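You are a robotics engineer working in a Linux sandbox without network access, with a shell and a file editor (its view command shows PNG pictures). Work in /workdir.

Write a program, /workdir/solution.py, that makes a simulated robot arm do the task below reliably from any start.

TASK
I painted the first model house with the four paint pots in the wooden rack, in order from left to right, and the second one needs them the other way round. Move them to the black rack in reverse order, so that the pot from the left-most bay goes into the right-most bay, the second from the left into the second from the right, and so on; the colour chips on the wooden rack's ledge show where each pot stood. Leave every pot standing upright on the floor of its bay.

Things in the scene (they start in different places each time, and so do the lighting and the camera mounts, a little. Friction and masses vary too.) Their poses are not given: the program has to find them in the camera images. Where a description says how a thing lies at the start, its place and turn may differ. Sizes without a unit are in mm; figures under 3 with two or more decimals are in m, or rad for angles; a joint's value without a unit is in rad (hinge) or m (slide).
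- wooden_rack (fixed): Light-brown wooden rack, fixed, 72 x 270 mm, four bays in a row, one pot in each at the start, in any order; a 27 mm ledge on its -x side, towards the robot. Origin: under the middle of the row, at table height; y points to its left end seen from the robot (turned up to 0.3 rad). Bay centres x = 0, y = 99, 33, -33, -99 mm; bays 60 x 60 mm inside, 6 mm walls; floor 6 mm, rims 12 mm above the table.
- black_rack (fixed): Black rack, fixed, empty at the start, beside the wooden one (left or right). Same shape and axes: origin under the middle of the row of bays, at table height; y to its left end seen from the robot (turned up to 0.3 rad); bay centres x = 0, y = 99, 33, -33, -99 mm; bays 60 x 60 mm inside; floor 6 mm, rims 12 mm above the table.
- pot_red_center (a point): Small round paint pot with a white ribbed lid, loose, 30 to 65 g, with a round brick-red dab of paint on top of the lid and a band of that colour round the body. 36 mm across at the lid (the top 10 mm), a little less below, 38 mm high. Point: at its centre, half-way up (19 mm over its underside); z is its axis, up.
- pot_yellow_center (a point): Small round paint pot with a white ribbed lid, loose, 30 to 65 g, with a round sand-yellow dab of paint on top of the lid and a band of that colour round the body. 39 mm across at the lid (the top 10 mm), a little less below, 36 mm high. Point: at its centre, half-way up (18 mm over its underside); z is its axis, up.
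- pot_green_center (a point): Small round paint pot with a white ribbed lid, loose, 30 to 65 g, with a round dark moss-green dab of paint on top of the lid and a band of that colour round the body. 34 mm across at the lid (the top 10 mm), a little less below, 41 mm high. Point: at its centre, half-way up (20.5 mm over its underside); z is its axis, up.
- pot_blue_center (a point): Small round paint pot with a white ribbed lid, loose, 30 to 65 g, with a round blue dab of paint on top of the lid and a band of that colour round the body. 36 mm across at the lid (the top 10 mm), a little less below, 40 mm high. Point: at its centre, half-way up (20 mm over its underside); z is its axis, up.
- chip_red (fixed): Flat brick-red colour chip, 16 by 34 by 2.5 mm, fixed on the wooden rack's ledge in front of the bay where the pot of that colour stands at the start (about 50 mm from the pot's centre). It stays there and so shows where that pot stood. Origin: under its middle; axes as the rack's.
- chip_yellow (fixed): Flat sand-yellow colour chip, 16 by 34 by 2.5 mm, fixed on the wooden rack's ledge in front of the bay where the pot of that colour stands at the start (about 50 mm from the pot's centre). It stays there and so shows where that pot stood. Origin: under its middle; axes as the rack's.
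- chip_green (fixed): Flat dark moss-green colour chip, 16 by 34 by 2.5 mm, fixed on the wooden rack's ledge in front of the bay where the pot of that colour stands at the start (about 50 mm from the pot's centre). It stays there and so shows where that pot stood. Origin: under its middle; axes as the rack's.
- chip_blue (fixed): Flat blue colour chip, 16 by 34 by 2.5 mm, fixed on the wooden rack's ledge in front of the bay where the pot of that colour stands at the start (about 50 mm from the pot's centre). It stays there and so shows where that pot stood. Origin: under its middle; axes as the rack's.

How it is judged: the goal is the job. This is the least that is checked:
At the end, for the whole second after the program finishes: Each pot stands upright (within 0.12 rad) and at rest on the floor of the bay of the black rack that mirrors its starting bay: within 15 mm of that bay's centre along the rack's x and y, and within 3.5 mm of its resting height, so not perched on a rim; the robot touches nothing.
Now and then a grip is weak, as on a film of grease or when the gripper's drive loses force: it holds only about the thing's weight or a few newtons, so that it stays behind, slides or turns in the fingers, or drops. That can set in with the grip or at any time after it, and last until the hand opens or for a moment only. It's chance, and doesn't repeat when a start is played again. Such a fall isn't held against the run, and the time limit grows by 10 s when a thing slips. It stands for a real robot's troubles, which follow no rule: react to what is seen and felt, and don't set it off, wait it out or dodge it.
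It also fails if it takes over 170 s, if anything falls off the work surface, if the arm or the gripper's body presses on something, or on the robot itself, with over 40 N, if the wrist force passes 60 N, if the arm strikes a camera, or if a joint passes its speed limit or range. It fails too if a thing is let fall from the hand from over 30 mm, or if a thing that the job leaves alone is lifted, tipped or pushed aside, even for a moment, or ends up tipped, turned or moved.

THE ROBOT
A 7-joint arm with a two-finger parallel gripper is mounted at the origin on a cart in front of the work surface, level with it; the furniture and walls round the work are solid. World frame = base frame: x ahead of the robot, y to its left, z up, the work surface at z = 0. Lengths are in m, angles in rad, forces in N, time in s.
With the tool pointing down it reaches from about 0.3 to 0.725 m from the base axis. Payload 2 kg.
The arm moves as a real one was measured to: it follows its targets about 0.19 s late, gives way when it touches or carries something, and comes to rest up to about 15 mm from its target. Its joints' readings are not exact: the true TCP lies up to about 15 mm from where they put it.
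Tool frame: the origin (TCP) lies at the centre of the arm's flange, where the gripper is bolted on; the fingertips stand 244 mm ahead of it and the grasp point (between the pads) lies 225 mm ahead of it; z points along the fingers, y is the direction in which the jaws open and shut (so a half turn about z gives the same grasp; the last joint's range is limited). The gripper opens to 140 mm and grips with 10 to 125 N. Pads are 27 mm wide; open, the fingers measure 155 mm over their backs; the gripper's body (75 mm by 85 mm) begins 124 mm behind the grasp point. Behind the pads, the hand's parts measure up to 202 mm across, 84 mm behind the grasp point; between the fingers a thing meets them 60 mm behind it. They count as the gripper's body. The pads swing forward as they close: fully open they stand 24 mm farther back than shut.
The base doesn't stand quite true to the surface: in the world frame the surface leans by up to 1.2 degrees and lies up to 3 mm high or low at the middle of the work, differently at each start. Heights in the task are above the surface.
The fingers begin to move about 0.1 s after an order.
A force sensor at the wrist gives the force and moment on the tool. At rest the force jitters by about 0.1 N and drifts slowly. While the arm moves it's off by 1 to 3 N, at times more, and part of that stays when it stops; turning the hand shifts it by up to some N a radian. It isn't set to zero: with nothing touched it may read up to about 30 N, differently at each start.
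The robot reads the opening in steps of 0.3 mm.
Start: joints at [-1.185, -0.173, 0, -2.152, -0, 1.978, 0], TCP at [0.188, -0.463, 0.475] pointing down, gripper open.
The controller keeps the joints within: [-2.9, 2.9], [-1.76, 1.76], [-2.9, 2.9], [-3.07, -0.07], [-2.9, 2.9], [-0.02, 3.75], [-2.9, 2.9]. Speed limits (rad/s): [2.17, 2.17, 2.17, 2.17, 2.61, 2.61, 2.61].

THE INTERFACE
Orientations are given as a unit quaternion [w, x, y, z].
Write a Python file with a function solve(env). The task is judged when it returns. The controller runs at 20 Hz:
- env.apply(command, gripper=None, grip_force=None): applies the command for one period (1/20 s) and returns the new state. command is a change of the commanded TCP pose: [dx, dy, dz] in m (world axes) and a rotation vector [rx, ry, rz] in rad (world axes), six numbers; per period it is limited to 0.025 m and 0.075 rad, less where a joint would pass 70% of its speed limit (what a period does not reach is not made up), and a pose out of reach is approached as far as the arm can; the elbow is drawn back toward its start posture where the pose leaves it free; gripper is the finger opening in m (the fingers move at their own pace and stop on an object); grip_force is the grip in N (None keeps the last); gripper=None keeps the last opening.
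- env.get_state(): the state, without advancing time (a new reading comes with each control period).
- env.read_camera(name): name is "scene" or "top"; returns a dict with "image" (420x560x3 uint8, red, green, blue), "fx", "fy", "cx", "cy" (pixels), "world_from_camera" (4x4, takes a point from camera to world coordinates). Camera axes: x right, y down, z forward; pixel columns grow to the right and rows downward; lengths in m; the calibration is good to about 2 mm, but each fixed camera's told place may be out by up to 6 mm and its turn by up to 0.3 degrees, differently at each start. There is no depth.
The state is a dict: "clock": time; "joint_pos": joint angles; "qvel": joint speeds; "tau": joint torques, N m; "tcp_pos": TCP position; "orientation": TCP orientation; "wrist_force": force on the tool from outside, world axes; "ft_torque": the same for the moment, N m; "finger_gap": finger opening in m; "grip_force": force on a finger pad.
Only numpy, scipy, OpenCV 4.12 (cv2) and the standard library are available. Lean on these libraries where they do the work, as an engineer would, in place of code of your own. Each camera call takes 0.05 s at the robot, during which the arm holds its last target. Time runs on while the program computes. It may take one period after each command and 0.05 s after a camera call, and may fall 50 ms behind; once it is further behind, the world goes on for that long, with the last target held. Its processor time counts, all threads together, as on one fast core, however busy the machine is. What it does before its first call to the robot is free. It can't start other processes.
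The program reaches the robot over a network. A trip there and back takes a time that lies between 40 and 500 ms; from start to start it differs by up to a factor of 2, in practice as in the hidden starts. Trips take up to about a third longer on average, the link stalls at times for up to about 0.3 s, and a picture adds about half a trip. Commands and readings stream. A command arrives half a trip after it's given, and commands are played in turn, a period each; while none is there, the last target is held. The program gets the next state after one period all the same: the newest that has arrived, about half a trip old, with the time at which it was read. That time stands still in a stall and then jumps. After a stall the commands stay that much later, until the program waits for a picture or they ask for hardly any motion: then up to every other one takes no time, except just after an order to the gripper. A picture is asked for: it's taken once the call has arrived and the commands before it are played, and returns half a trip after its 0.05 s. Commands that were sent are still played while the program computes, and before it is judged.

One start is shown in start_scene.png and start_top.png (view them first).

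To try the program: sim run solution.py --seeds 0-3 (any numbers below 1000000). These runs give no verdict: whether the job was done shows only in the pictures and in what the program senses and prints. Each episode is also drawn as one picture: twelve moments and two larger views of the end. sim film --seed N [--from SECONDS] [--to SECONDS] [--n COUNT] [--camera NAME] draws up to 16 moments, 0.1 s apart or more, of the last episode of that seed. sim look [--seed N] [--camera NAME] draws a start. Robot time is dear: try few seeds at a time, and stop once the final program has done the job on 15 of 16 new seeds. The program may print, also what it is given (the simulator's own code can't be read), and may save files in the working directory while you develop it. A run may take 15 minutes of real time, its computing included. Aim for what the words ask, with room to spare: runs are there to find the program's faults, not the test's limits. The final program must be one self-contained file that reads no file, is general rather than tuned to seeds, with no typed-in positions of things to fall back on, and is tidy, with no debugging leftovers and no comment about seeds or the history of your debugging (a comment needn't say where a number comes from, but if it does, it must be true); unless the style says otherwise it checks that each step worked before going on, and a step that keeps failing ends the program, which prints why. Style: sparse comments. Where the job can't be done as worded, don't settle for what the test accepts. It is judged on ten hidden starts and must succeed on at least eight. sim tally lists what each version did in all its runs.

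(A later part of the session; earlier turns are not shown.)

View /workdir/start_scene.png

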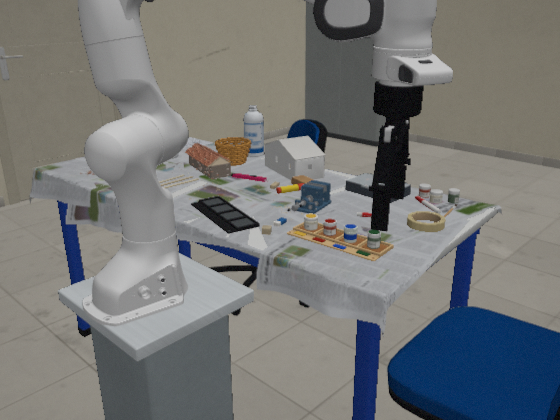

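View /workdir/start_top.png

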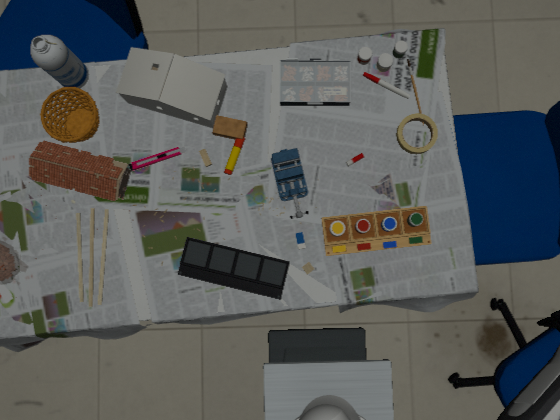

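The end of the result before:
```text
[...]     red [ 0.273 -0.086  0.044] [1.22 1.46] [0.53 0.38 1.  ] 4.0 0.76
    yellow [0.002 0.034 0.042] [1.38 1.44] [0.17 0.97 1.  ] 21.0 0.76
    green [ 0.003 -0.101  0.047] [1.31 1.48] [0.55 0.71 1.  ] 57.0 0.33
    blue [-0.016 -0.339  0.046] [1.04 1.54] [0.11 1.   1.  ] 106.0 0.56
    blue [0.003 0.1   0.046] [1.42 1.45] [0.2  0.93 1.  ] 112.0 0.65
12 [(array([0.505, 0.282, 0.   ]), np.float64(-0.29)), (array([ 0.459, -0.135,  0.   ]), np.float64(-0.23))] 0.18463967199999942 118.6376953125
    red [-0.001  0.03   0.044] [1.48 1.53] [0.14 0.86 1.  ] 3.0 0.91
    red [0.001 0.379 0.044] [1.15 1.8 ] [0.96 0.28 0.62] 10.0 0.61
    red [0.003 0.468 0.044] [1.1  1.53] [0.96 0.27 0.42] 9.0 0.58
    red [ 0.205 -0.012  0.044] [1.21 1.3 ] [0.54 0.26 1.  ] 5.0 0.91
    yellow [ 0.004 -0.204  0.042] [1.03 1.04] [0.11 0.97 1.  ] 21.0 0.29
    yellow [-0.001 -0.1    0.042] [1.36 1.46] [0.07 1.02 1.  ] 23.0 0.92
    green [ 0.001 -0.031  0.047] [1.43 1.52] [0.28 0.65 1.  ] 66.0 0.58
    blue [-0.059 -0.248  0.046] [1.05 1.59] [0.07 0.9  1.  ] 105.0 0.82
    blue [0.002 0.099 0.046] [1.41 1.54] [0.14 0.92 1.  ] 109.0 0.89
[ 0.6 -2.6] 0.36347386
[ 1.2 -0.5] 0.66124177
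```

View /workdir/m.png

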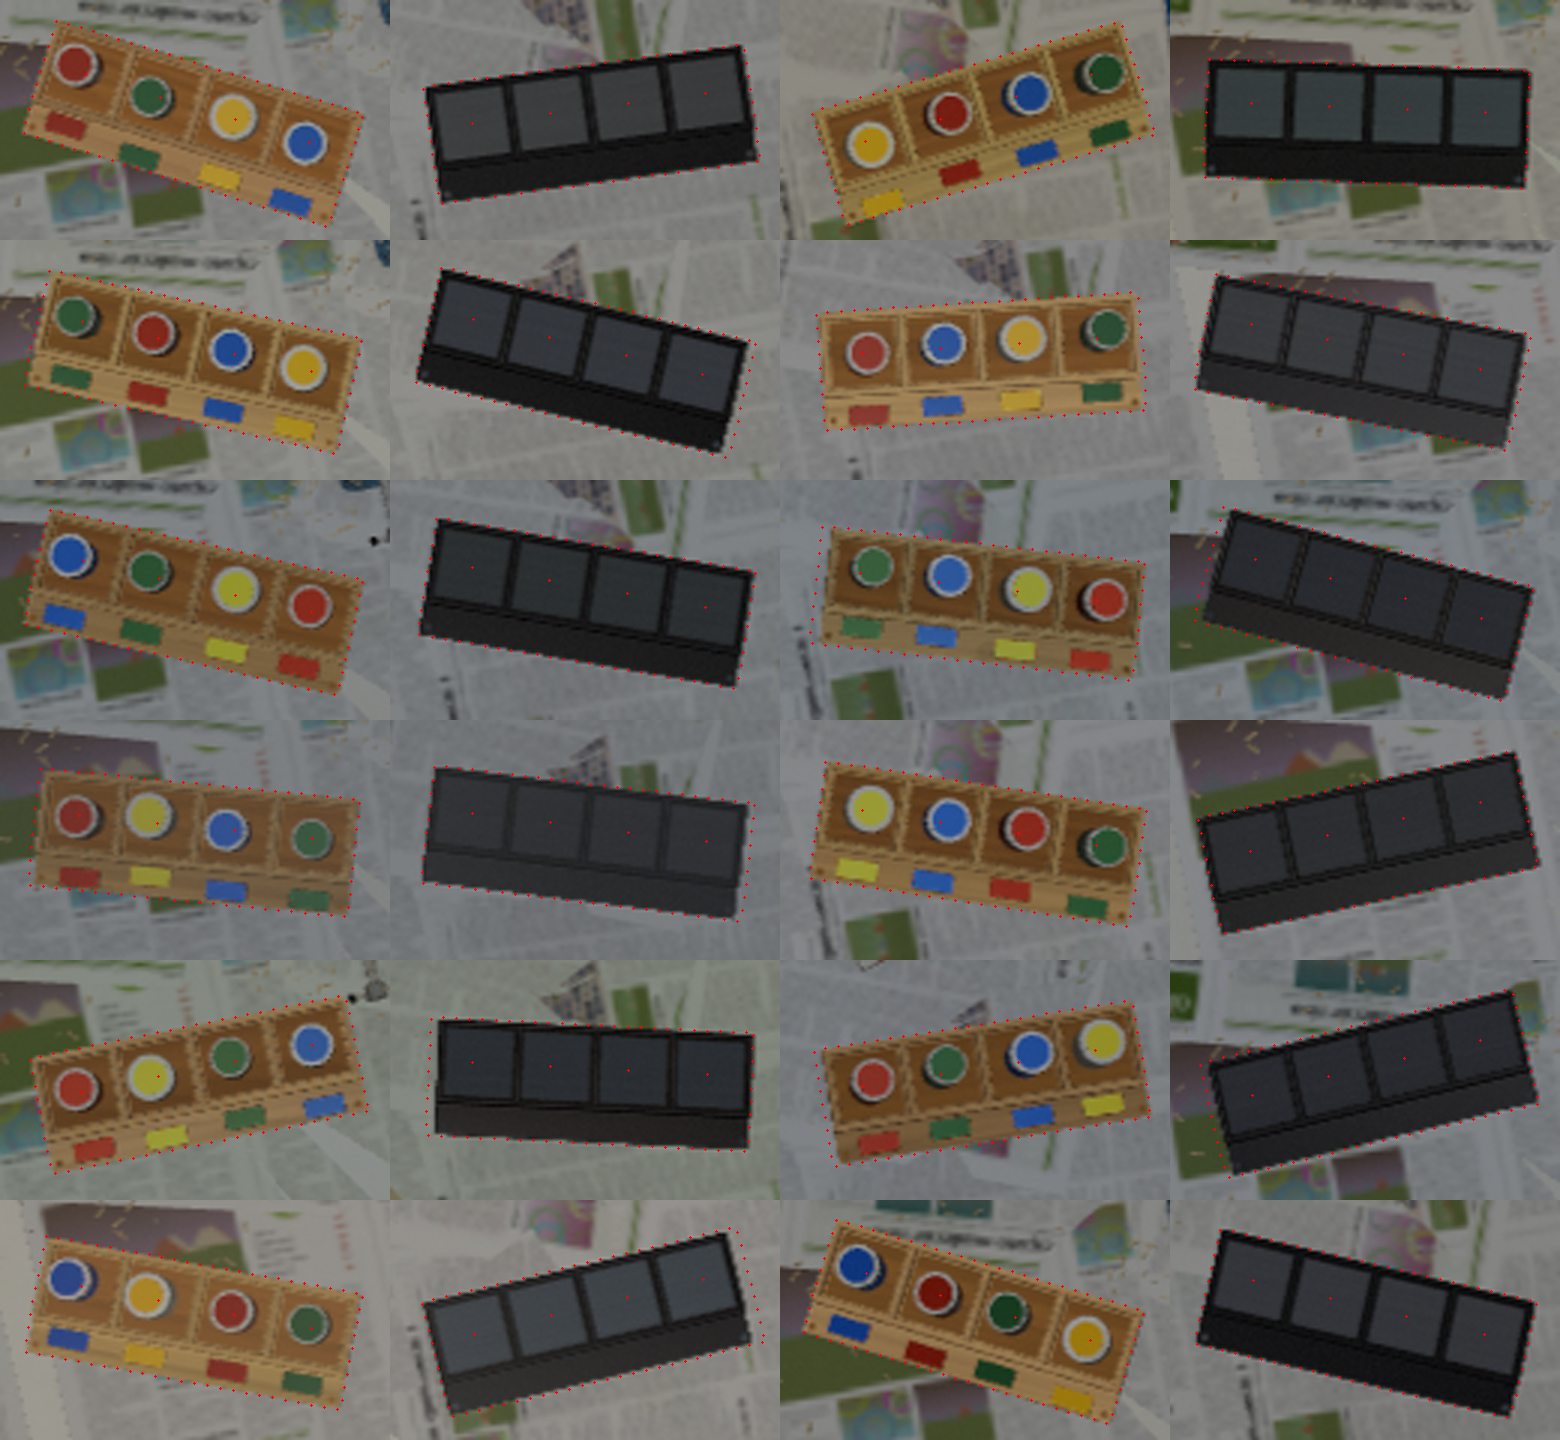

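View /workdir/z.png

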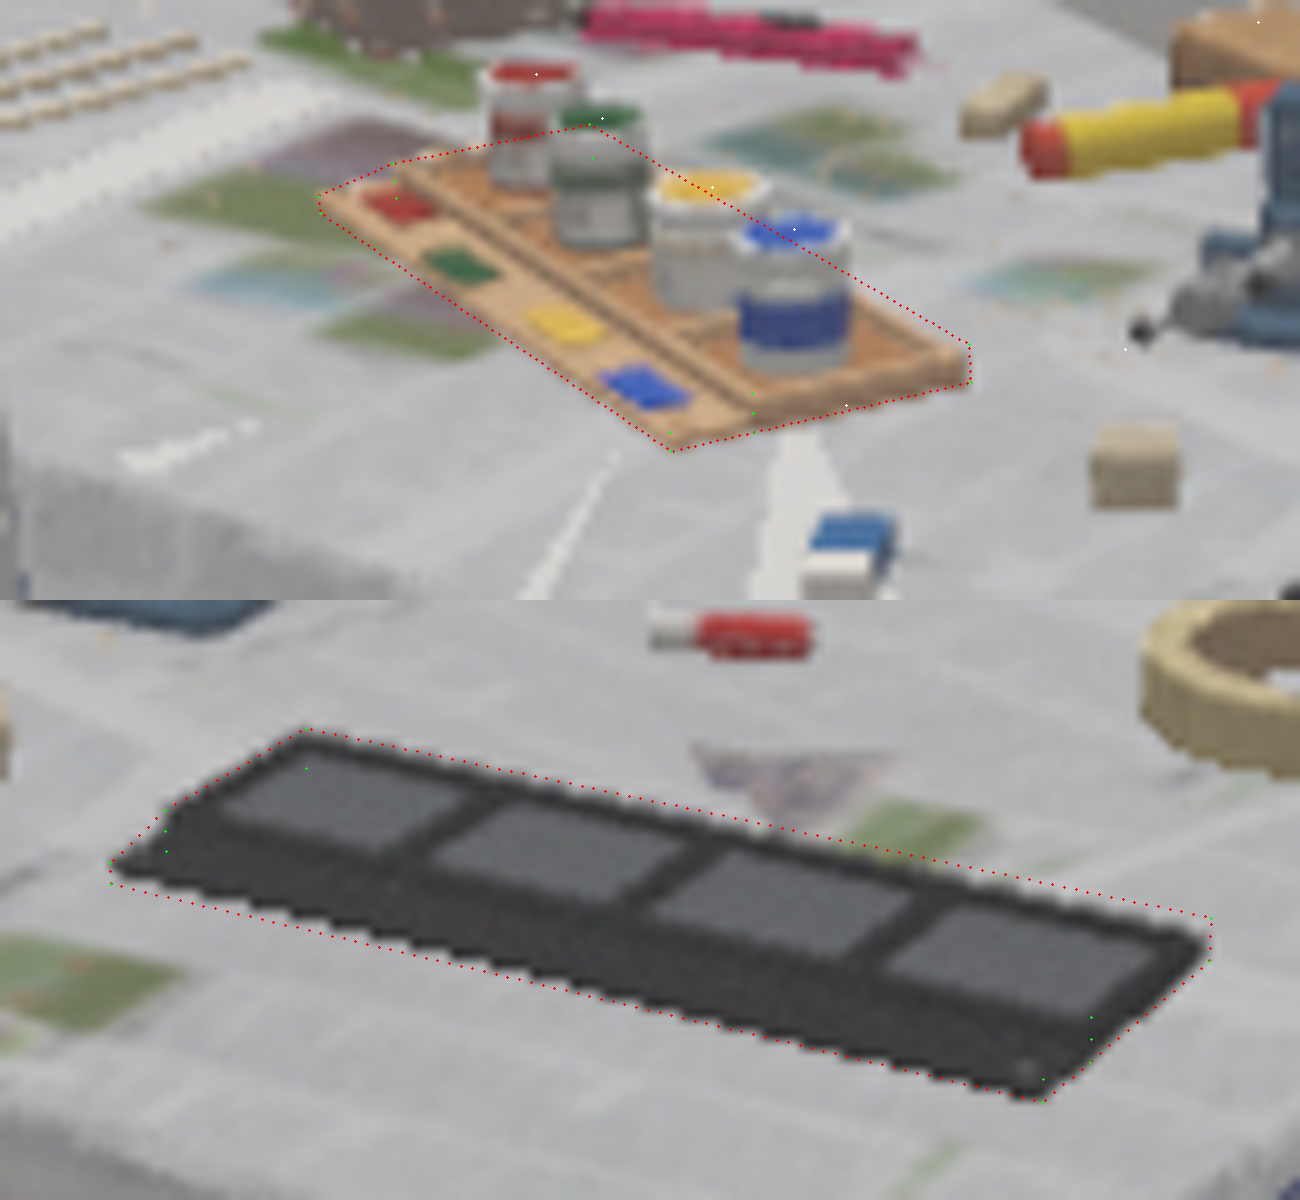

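```bash
cd /workdir; python3 - <<'E'
s=open('dev/p1.py').read()
s=s[:s.index('def find_lids')]
s=s.replace('''float(np.median(self.plan(self.value, 0)))''','''float(np.percentile(self.plan(self.value, 0), 70))''')
s=s.replace("self.paper) / 0.55, 0, 1)","self.paper) / 0.7, 0, 1)")
s=s.replace('''    best = np.zeros(2)
''','''    channel = cv2.GaussianBlur(channel, (0, 0), 0.7)
    best = np.zeros(2)
''')
a=s.index("    def cost(pose)")
s=s[:a]+'''    smooth = cv2.GaussianBlur(channel, (0, 0), 0.7)

    def cost(params):
        corners = Rack(*params[:3]).world(RACK_CORNERS * params[3])
        pixels, normals = outline(view, corners)
        return -edge_contrast(smooth, pixels[None], normals)[0]

    simplex = [*guess, 1.0] + np.vstack([np.zeros(4), np.diag([0.003, 0.003, 0.02, -0.02])])
    fit = optimize.minimize(cost, simplex[0], method="Nelder-Mead",
                            options={"initial_simplex": simplex})
    return Rack(*fit.x[:3])


def read_order(view, rack):
    """The pots from left to right, each with its colour as it looks in this light."""
    colours = []
    for index in range(len(BAY_Y)):
        col, row = view.project(rack.bay(index) + 0.039 * UP).round().astype(int)
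        patch = np.median(view.image[row - 2:row + 3, col - 2:col + 3], axis=(0, 1))
        colours.append(cv2.cvtColor(np.uint8([[patch]]), cv2.COLOR_RGB2HSV)[0, 0].astype(float))
    misfit = np.array([[hue_gap(colour[0], pot.hue) for pot in POTS] for colour in colours])
    bays, kinds = optimize.linear_sum_assignment(misfit)
    if misfit[bays, kinds].max() > 25:
        raise Failure("the wooden rack doesn't show the four colours")
    return [POTS[kind]._replace(hue=colour[0], saturation=colour[1] / 255)
            for kind, colour in zip(kinds, colours)]


def find_lids(view, pot):
    """Pixels at the middle of round dabs of the pot's colour that have a white border."""
    mask = view.tint(pot.hue, pot.hue_span, 0.55 * pot.saturation).astype(np.uint8)
    mask = cv2.morphologyEx(mask, cv2.MORPH_OPEN, cv2.getStructuringElement(cv2.MORPH_ELLIPSE, (5, 5)))
    radius = pot.width / 2 * view.focal[0] / (view.eye[2] - pot.height)
    whiteness = view.rgb.min(axis=2) / view.paper
    lids = []
    for contour in cv2.findContours(mask, cv2.RETR_LIST, cv2.CHAIN_APPROX_NONE)[0]:
        if len(contour) < 16:
            continue
        middle, size, _ = cv2.fitEllipse(contour)
        if not (1.1 * radius < min(size) and max(size) < 1.85 * radius):
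            continue
        border = sample(whiteness, middle + 0.88 * radius * CIRCLE[None, :, :2])
        filled = sample(mask, middle + 0.4 * radius * CIRCLE[None, :, :2])
        if np.percentile(border, 25) > 0.5 and filled.mean() > 0.9:
            lids.append(np.array(middle))
    return lids


def find_fingertips(view, empty, tip, turn):
    """The pixel of the shut fingers' tip, searched for round its supposed place."""
    pixels, normals = outline(view, tip + turn.apply(SHUT_FINGER_CORNERS))
    expected = view.project(tip)
    back = view.project(tip - turn.apply(0.035 * UP)) - expected
    bare = (pixels - expected) @ back < back @ back
    darkening = np.clip(1 - view.value / np.maximum(empty.value, 1), 0, 1)
    shift, contrast = align(darkening, pixels[bare], normals[bare], 12)
    print("DBG tip", shift.round(1), contrast)
    return expected + shift if contrast > 0.25 else None


def pointing_down(jaw_yaw):
    jaws = -heading(jaw_yaw)
    return Rotation.from_matrix(np.column_stack([np.cross(jaws, -UP), jaws, -UP]))


class Arm:
    """Moves the fingertips; positions are corrected by the sightings made so far."""

    def __init__(self, env):
        self.env = env
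        self.state = env.get_state()
        self.sent_tip, self.sent_turn = self.raw_tip, self.turn
        self.sightings = []

    @property
    def turn(self):
        return Rotation.from_quat(np.roll(self.state["orientation"], -1))

    @property
    def raw_tip(self):
        return self.state["tcp_pos"] + self.turn.apply(TOOL_LENGTH * UP)

    @property
    def tip(self):
        raw = self.raw_tip
        return raw + self.offset(raw)

    @property
    def gap(self):
        return self.state["finger_gap"]

    def offset(self, point):
        if len(self.sightings) < 2:
            return np.zeros(3)
        (a, offset_a), (b, offset_b) = self.sightings
        share = (point - a) @ (b - a) / ((b - a) @ (b - a))
        return offset_a + np.clip(share, -0.25, 1.25) * (offset_b - offset_a)

    def send(self, tip, turn, gap=None):
        lever = TOOL_LENGTH * UP
        shift = tip - turn.apply(lever) - self.sent_tip + self.sent_turn.apply(lever)
        twist = (turn * self.sent_turn.inv()).as_rotvec()
        self.state = self.env.apply(np.r_[shift, twist], gripper=gap, grip_force=GRIP_FORCE)
        self.sent_tip, self.sent_turn = tip, turn

    def hold(self, gap=None):
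        self.send(self.sent_tip, self.sent_turn, gap)

    def move(self, legs, turn=None, gap=None, abort=None):
        """Follow (point, speed) legs with rounded corners; False if `abort` cut it short."""
        turn = self.sent_turn if turn is None else turn
        points = np.array([self.sent_tip] + [point - self.offset(point) for point, _ in legs])
        spans = np.linalg.norm(np.diff(points, axis=0), axis=1) / [speed for _, speed in legs] + 1e-3
        longest = np.linalg.norm(np.diff(points[:, :2], axis=0), axis=1).argmax()
        spans[longest] = max(spans[longest], (turn * self.sent_turn.inv()).magnitude() / TURN_SPEED)
        knots = np.r_[0, np.cumsum(spans)]
        keyframes = np.column_stack([points, np.arange(len(points)) > longest])
        times = np.arange(-4 * PERIOD, knots[-1] + 6 * PERIOD, PERIOD)
        path = np.column_stack([np.interp(times, knots, column) for column in keyframes.T])
        path = ndimage.gaussian_filter1d(path, 3, axis=0, mode="nearest", radius=5)
        turns = Slerp([0, 1], Rotation.concatenate([self.sent_turn, turn]))(path[:, 3].clip(0, 1))
        for index, row in enumerate(path):
            self.send(row[:3], turns[index], gap if index == 0 else None)
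            if abort and abort():
                return False
        return True

    def settle(self):
        """Wait until the commands sent have been played and the fingertips are still."""
        start = self.state["clock"]
        trail = {}
        for _ in range(50):
            self.hold()
            trail[self.state["clock"]] = self.raw_tip
            recent = list(trail.values())[-4:]
            if (self.state["clock"] - start > self.delay and len(recent) == 4
                    and np.ptp(recent, axis=0).max() < 0.0005):
                return

    def nudge(self, shift, speed=SLOW, abort=None):
        goal = self.sent_tip + shift
        return self.move([(goal + self.offset(goal), speed)], abort=abort)

    def home_in(self, point):
        """Work off the error that joint friction leaves at the end of a move."""
        self.settle()
        for _ in range(4):
            error = point - self.tip
            print("DBG home", self.state["clock"], (error * 1e3).round(1))
            if abs(error).max() < 0.002:
                break
            for _ in range(4):
                self.send(self.sent_tip + error.clip(-0.012, 0.012) / 4, self.sent_turn)
            self.settle()
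        return abs(point - self.tip).max() < 0.006

    def set_gap(self, gap):
        for opening in np.linspace(self.gap, gap, 8)[1:]:
            self.hold(opening)
        self.settle()

    def look(self, camera):
        view = View(self.env.read_camera(camera))
        self.state = self.env.get_state()
        return view


class Job:
    def __init__(self, env):
        self.arm = arm = Arm(env)
        arm.delay = 0.45
        arm.move([(arm.tip + 0.1 * UP, FAST)], gap=0.0)
        self.top = arm.look("top")
        self.wooden = find_rack(self.top, self.top.woodiness(), "wooden")
        self.black = find_rack(self.top, self.top.blackness(), "black")
        self.scene = arm.look("scene")
        self.pots = read_order(self.top, self.wooden)
        self.goals = {pot: self.black.bay(index) for index, pot in enumerate(reversed(self.pots))}
        print("left to right:", ", ".join(pot.name for pot in self.pots))
        print("DBG", self.wooden.origin, self.wooden.yaw, self.black.origin, self.black.yaw)

    def sighting_spots(self, rack):
        """Places near a rack, best first, where both cameras have a light background."""
        spots = rack.world(box(np.arange(-0.12, 0.13, 0.03), np.arange(-0.09, 0.1, 0.03), [0.13]))
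        reach = np.linalg.norm(spots[:, :2], axis=1)
        spots = spots[(reach > 0.48) & (reach < 0.7)]
        score = -2 * np.linalg.norm((spots - rack.origin)[:, :2], axis=1)
        for view in (self.top, self.scene):
            light = cv2.blur(np.clip(2.5 * view.value / view.paper - 1, 0, 1), (25, 25))
            score += 2 * sample(light, view.project(spots)[None])[0]
        return spots[np.argsort(-score)]

    def sight_fingertips(self, rack, channel):
        """Triangulate the fingertips by a rack; returns the place and the joint readings' error."""
        arm = self.arm
        scene_shift, contrast = align(channel, *outline(self.scene, rack.world(RACK_CORNERS)), 12)
        print("DBG scene shift", scene_shift, contrast)
        if contrast < 0.1:
            raise Failure("the scene camera can't see a rack")
        for spot in self.sighting_spots(rack)[:9:3]:
            # Leaning outwards brings the fingertips out from under the wrist.
            across = np.arctan2(spot[1], spot[0]) + np.pi / 2
            lean = Rotation.from_rotvec(-0.48 * heading(across))
            arm.move([(spot, FAST)], lean * pointing_down(across))
            arm.settle()
            top, scene = arm.look("top"), arm.look("scene")
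            tip = arm.raw_tip
            above = find_fingertips(top, self.top, tip, arm.turn)
            aside = find_fingertips(scene, self.scene, tip, arm.turn)
            if above is None or aside is None:
                continue
            fit = optimize.least_squares(
                lambda p: np.r_[top.project(p) - above, scene.project(p) + scene_shift - aside], tip)
            print("DBG sight", arm.state["clock"], tip.round(3), ((fit.x - tip) * 1e3).round(1), fit.fun.round(2))
            if abs(fit.fun).max() < 1.2:
                return fit.x, fit.x - tip
        raise Failure("the fingertips can't be made out in both cameras")

    def ground(self, point):
        return FLOOR if self.wooden.covers(point) or self.black.covers(point) else 0.0

    def find_standing(self, view, pot):
        """The middle of the pot's underside, or None if its lid isn't seen."""
        change = abs(view.rgb - self.top.rgb).max(axis=2) / self.top.paper
        for pixel in find_lids(view, pot):
            ground = self.ground(view.back_project(pixel, FLOOR + pot.height))
            base = view.back_project(pixel, ground + pot.height) - pot.height * UP
            is_new = sample(change, pixel + 4 * CIRCLE[None, :, :2]).mean() > 0.12
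            if is_new or self.wooden.covers(base):
                return base
        return None

    def withdraw(self):
        arm = self.arm
        middle = (self.wooden.origin + self.black.origin) / 2
        arm.move([(at_height(arm.tip, TRAVEL_HEIGHT), MEDIUM),
                  (np.array([0.31, middle[1], TRAVEL_HEIGHT + 0.02]), FAST)], pointing_down(0))
        return arm.look("top")

    def holds(self, pot):
        return abs(self.arm.gap - pot.width) < 0.008

    def pick(self, pot, base, yaw):
        arm = self.arm
        grasp = base + GRASP_HEIGHT * UP
        arm.move([(at_height(base, TRAVEL_HEIGHT), FAST)], pointing_down(yaw), gap=OPEN_GAP)
        arm.move([(grasp + 0.002 * UP, MEDIUM)])
        if not arm.home_in(grasp):
            return False
        arm.look("scene")  # DBG
        arm.set_gap(pot.width - 0.02)
        print("DBG grip", pot.name, arm.gap, arm.state["grip_force"])
        return self.holds(pot)

    def carry(self, pot, base, goal):
        """Go low and in front of the racks, so that the pot passes over no other pot."""
        height = CARRY_HEIGHT + GRASP_HEIGHT
        route = [rack.world([LANE_X, rack.local(point)[1], height])
                 for rack, point in ((self.wooden, base), (self.black, goal))]
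        legs = [(at_height(base, height), SLOW)] + [(point, CARRY) for point in route]
        legs += [(at_height(goal, height), MEDIUM), (goal + (GRASP_HEIGHT + HOVER) * UP, SLOW)]
        return self.arm.move(legs, pointing_down(self.black.yaw), abort=lambda: not self.holds(pot))

    def set_down(self, pot, goal):
        arm = self.arm
        arm.home_in(goal + (GRASP_HEIGHT + HOVER) * UP)
        free = arm.state["wrist_force"][2]
        arm.nudge(-(HOVER + 0.003) * UP, 0.02, abort=lambda: arm.state["wrist_force"][2] - free > 4)
        arm.settle()
        print("DBG down", ((arm.tip - goal) * 1e3).round(1), arm.state["wrist_force"][2] - free, arm.gap)
        arm.set_gap(OPEN_GAP)

    def run(self):
        arm = self.arm
        racks = [(self.wooden, self.scene.woodiness()), (self.black, self.scene.blackness())]
        racks.sort(key=lambda item: np.linalg.norm(item[0].origin - arm.tip))
        arm.sightings = [self.sight_fingertips(*item) for item in racks]
        view = self.top
        for pot in self.pots:
            base, goal = self.find_standing(view, pot), self.goals[pot]
            if self.pick(pot, base, self.wooden.yaw) and self.carry(pot, base, goal):
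                self.set_down(pot, goal)
            else:
                print("lost", pot.name, arm.state["clock"])
                arm.set_gap(OPEN_GAP)
            view = self.withdraw()
            arm.look("scene")  # DBG
            base = self.find_standing(view, pot)
            print("DBG placed", pot.name, None if base is None else ((base - goal) * 1e3).round(1))


def solve(env):
    try:
        Job(env).run()
    except Failure as failure:
        print("stopped:", failure)
'''
s=s.replace('''        off = abs((self.hue - hue + 90) % 180 - 90)
        return (off <= span) & (self.saturation > saturation) & (self.value > 0.25 * self.paper)''','''        return ((hue_gap(self.hue, hue) <= span) & (self.saturation > saturation)
                & (self.value > 0.2 * self.paper))''')
s=s.replace('''RACK_CORNERS = ''','''def hue_gap(a, b):
    gap = abs(a - b)
    return np.minimum(gap, 180 - gap)


CIRCLE = np.array([heading(angle) for angle in np.linspace(0, 2 * np.pi, 24, endpoint=False)])
RACK_CORNERS = ''',1)
s=s.replace('"name width height hue hue_span")','"name width height hue hue_span saturation", defaults=[None])')
s=s.replace('''RIM = 0.012
''','''RIM = 0.012

FAST, CARRY, MEDIUM, SLOW = 0.35, 0.22, 0.13, 0.06
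TURN_SPEED = 0.7
GRIP_FORCE = 30
OPEN_GAP = 0.072
GRASP_HEIGHT = 0.015  # fingertips over the pot's underside
TRAVEL_HEIGHT = 0.09
CARRY_HEIGHT = 0.035
HOVER = 0.014
LANE_X = -0.085
''')
open('solution.py','w').write(s)
E
cat > dev/wrap.txt <<'E'

_solve = solve
class _Rec:
    def __init__(s, env): s.env, s.log, s.pics = env, [], []
    def get_state(s): return s.env.get_state()
    def apply(s, c, gripper=None, grip_force=None):
        st = s.env.apply(c, gripper=gripper, grip_force=grip_force); s.log.append((c, gripper, st)); return st
    def read_camera(s, n):
        r = s.env.read_camera(n); s.pics.append((n, r, s.env.get_state())); return r
def solve(env):
    import pickle
    r = _Rec(env)
    try: _solve(r)
    finally:
        tag = "%05d" % (int(r.pics[0][1]["cx"] * 1e5) % 100000)
        print("rec", tag); pickle.dump((r.log, r.pics), open(f"/workdir/dev/rec_{tag}.pkl", "wb"))
E
cat solution.py dev/wrap.txt > dev/run.py; sim run dev/run.py --seeds 0-1
```

```text
seed 0: stopped at 66.13 s: the program stopped with an error, or used up its computing time (66.13 s, 0.2 s of it while the program computed)
  peaks (forces smoothed over 0.04 s; joint_speed as a share of its limit): {'wrist_N': 6.45, 'joint_speed': 0.51}
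  printed:
    Traceback (most recent call last):
      File "/workdir/dev/run.py", line 491, in solve
        try: _solve(r)
             ~~~~~~^^^
      File "/workdir/dev/run.py", line 476, in solve
        Job(env).run()
        ~~~~~~~~~~~~^^
      File "/workdir/dev/run.py", line 463, in run
        if self.pick(pot, base, self.wooden.yaw) and self.carry(pot, base, goal):
           ~~~~~~~~~^^^^^^^^^^^^^^^^^^^^^^^^^^^^
      File "/workdir/dev/run.py", line 427, in pick
        grasp = base + GRASP_HEIGHT * UP
                ~~~~~^~~~~~~~~~~~~~~~~~~
    TypeError: unsupported operand type(s) for +: 'NoneType' and 'float'
    left to right: red, green, yellow, blue
    DBG [0.49279614 0.26156171 0.        ] -0.29447967653059265 [ 0.50123727 -0.18384818  0.        ] 0.13228733400478007
    DBG scene shift [ 1.2 -0.4] 0.49475238
    DBG tip [-2.9  1.1] 0.5414535
    DBG tip [-1.1  0.5] 0.4692041
    DBG sight 4.4917 [ 0.392 -0.288  0.13 ] [-2.2  5.4 -2.9] [ 0.17 -0.15 -0.22  0.05]
    DBG scene shift [ 0.6 -2.7] 0.27458936
    DBG tip [0.4 1.1] 0.4965594
    DBG tip [-0.1 -0.5] 0.473765
    DBG sight 8.1 [0.501 0.192 0.13 ] [-2.3 -0.  -6.3] [-0.14  0.14  0.26 -0.01]
    DBG home 13.4 [ 0.3  5.9 -1.7]
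    DBG home 14.2417 [ 3.1  1.4 -0.7]
    DBG home 15.0417 [ 0.8  1.3 -1.7]
    DBG grip red 0.034128 29.623202607035637
    DBG home 23.075 [-0.2 -3.9  1.8]
    DBG home 23.9333 [-1.   0.8  0.1]
    DBG down [-5.   3.1 14.9] 0.9413665463802054 0.034128
    DBG placed red [-3.  4.  0.]
    DBG home 32.95 [ 2.9  2.6 -1.2]
    DBG home 33.6167 [0.6 5.3 0.7]
    DBG home 34.6083 [-0.6 -1.2 -1.2]
    DBG grip green 0.032232 29.478991124778986
    DBG home 41.25 [3.2 0.6 1.2]
    DBG home 42.1 [-2.8 -2.9 -0.8]
    DBG home 42.9 [-1.6 -0.8 -0.2]
    DBG down [-4.1  3.8 14.7] 1.6453742779270613 0.032232
    DBG placed green [-1.7  3.  -0. ]
    DBG home 51.2083 [ 3.7  0.8 -2.1]
    DBG home 52.125 [ 1.   4.2 -0.7]
    DBG home 52.975 [ 0.   2.4 -0.8]
    DBG home 53.8167 [0.2 0.3 0.1]
    DBG grip yellow 0.037287999999999995 29.526696391403675
    DBG home 59.8333 [3.2 1.  1. ]
    DBG home 60.675 [-1.6 -1.5 -0.8]
    DBG down [-3.3  4.6 14.4] 0.2826217560105313 0.037287999999999995
    DBG placed yellow [-2.3  5.5  0. ]
    rec 17471
seed 1: ran (90.71 s, 0.38 s of it while the program computed)
  peaks (forces smoothed over 0.04 s; joint_speed as a share of its limit): {'wrist_N': 4.87, 'joint_speed': 0.47}
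  printed:
    left to right: yellow, red, blue, green
    DBG [ 0.46448251 -0.20071959  0.        ] 0.2654354289646665 [0.47665491 0.3043452  0.        ] -0.055141888012725626
    DBG scene shift [ 4.5 -1. ] 0.41154328
    DBG tip [-5.5  4.1] 0.5633413
    DBG tip [-2.1  0.6] 0.5823825
    DBG sight 5.525 [ 0.433 -0.209  0.129] [-9.3 12.1 -4.4] [-0.11  0.1   0.15 -0.02]
    DBG scene shift [ 2.8 -0.6] 0.53553504
    DBG tip [-2.2  4.9] 0.5083474
    DBG tip [-1.1  0.1] 0.58208483
    DBG sight 9.4 [0.532 0.267 0.13 ] [-11.1   5.4  -0.8] [-0.03  0.04  0.07  0.  ]
    DBG home 14.2917 [ 1.9 -3.7 -2.3]
    DBG home 15.15 [ 1.  -2.7 -1.9]
    DBG home 16.1 [ 1.2 -0.5  0.6]
    DBG grip yellow 0.037287999999999995 29.611022360622883
    DBG home 22.0083 [3.6 0.3 1.6]
    DBG home 22.9917 [-2.3  1.4 -0.7]
    DBG home 23.8583 [-1.7  0.7 -0.2]
    DBG down [-3.1 -4.3 16.6] 2.201178801162942 0.037287999999999995
    DBG placed yellow [-4.3 -5.6  0. ]
    DBG home 32.4 [ 3.4  0.4 -2.2]
    DBG home 33.35 [ 1.1 -2.6 -1.6]
    DBG home 34.2833 [ 1.  -1.7  0.1]
    DBG grip red 0.034128 29.681216664612293
    DBG home 41.3833 [1.8 2.6 1.4]
    DBG home 42.4083 [-2.3  2.1 -0.6]
    DBG home 43.4083 [-0.6 -0.5 -0.2]
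    DBG down [-4.8 -2.6 15.6] 1.2908976128590384 0.035708
    DBG placed red [-6.2 -5.   0. ]
    DBG home 52.2833 [ 3.1 -0.5 -1.8]
    DBG home 53.3333 [-0.1 -4.9  0.1]
    DBG home 54.2833 [ 0.2 -0.4 -0.3]
    DBG grip blue 0.033496 29.404052663594484
    DBG home 62.0917 [-0.5  4.8  2.1]
    DBG home 63.0917 [-1. -1.  0.]
    DBG down [-2.5 -2.4 19.2] 4.558026188467803 0.033496
    DBG placed blue [-4.1 -3.2  0. ]
    DBG home 72.95 [ 0.4 -4.4  0.7]
    DBG home 73.9917 [ 0.7 -0.2  1.2]
    DBG grip green 0.032232 29.510406889021397
    DBG home 82.075 [-0.9  4.9  1.7]
    DBG home 83.0833 [-0.6 -1.   0. ]
    DBG down [-1.4 -1.8 21.5] 5.583274470816865 0.031916
    DBG placed green [-2.1 -1.6 -0. ]
    rec 17471
seed 0 drawn, picture: /workdir/pics/film_3_0.png
seed 1 drawn, picture: /workdir/pics/film_3_1.png
2 run
```

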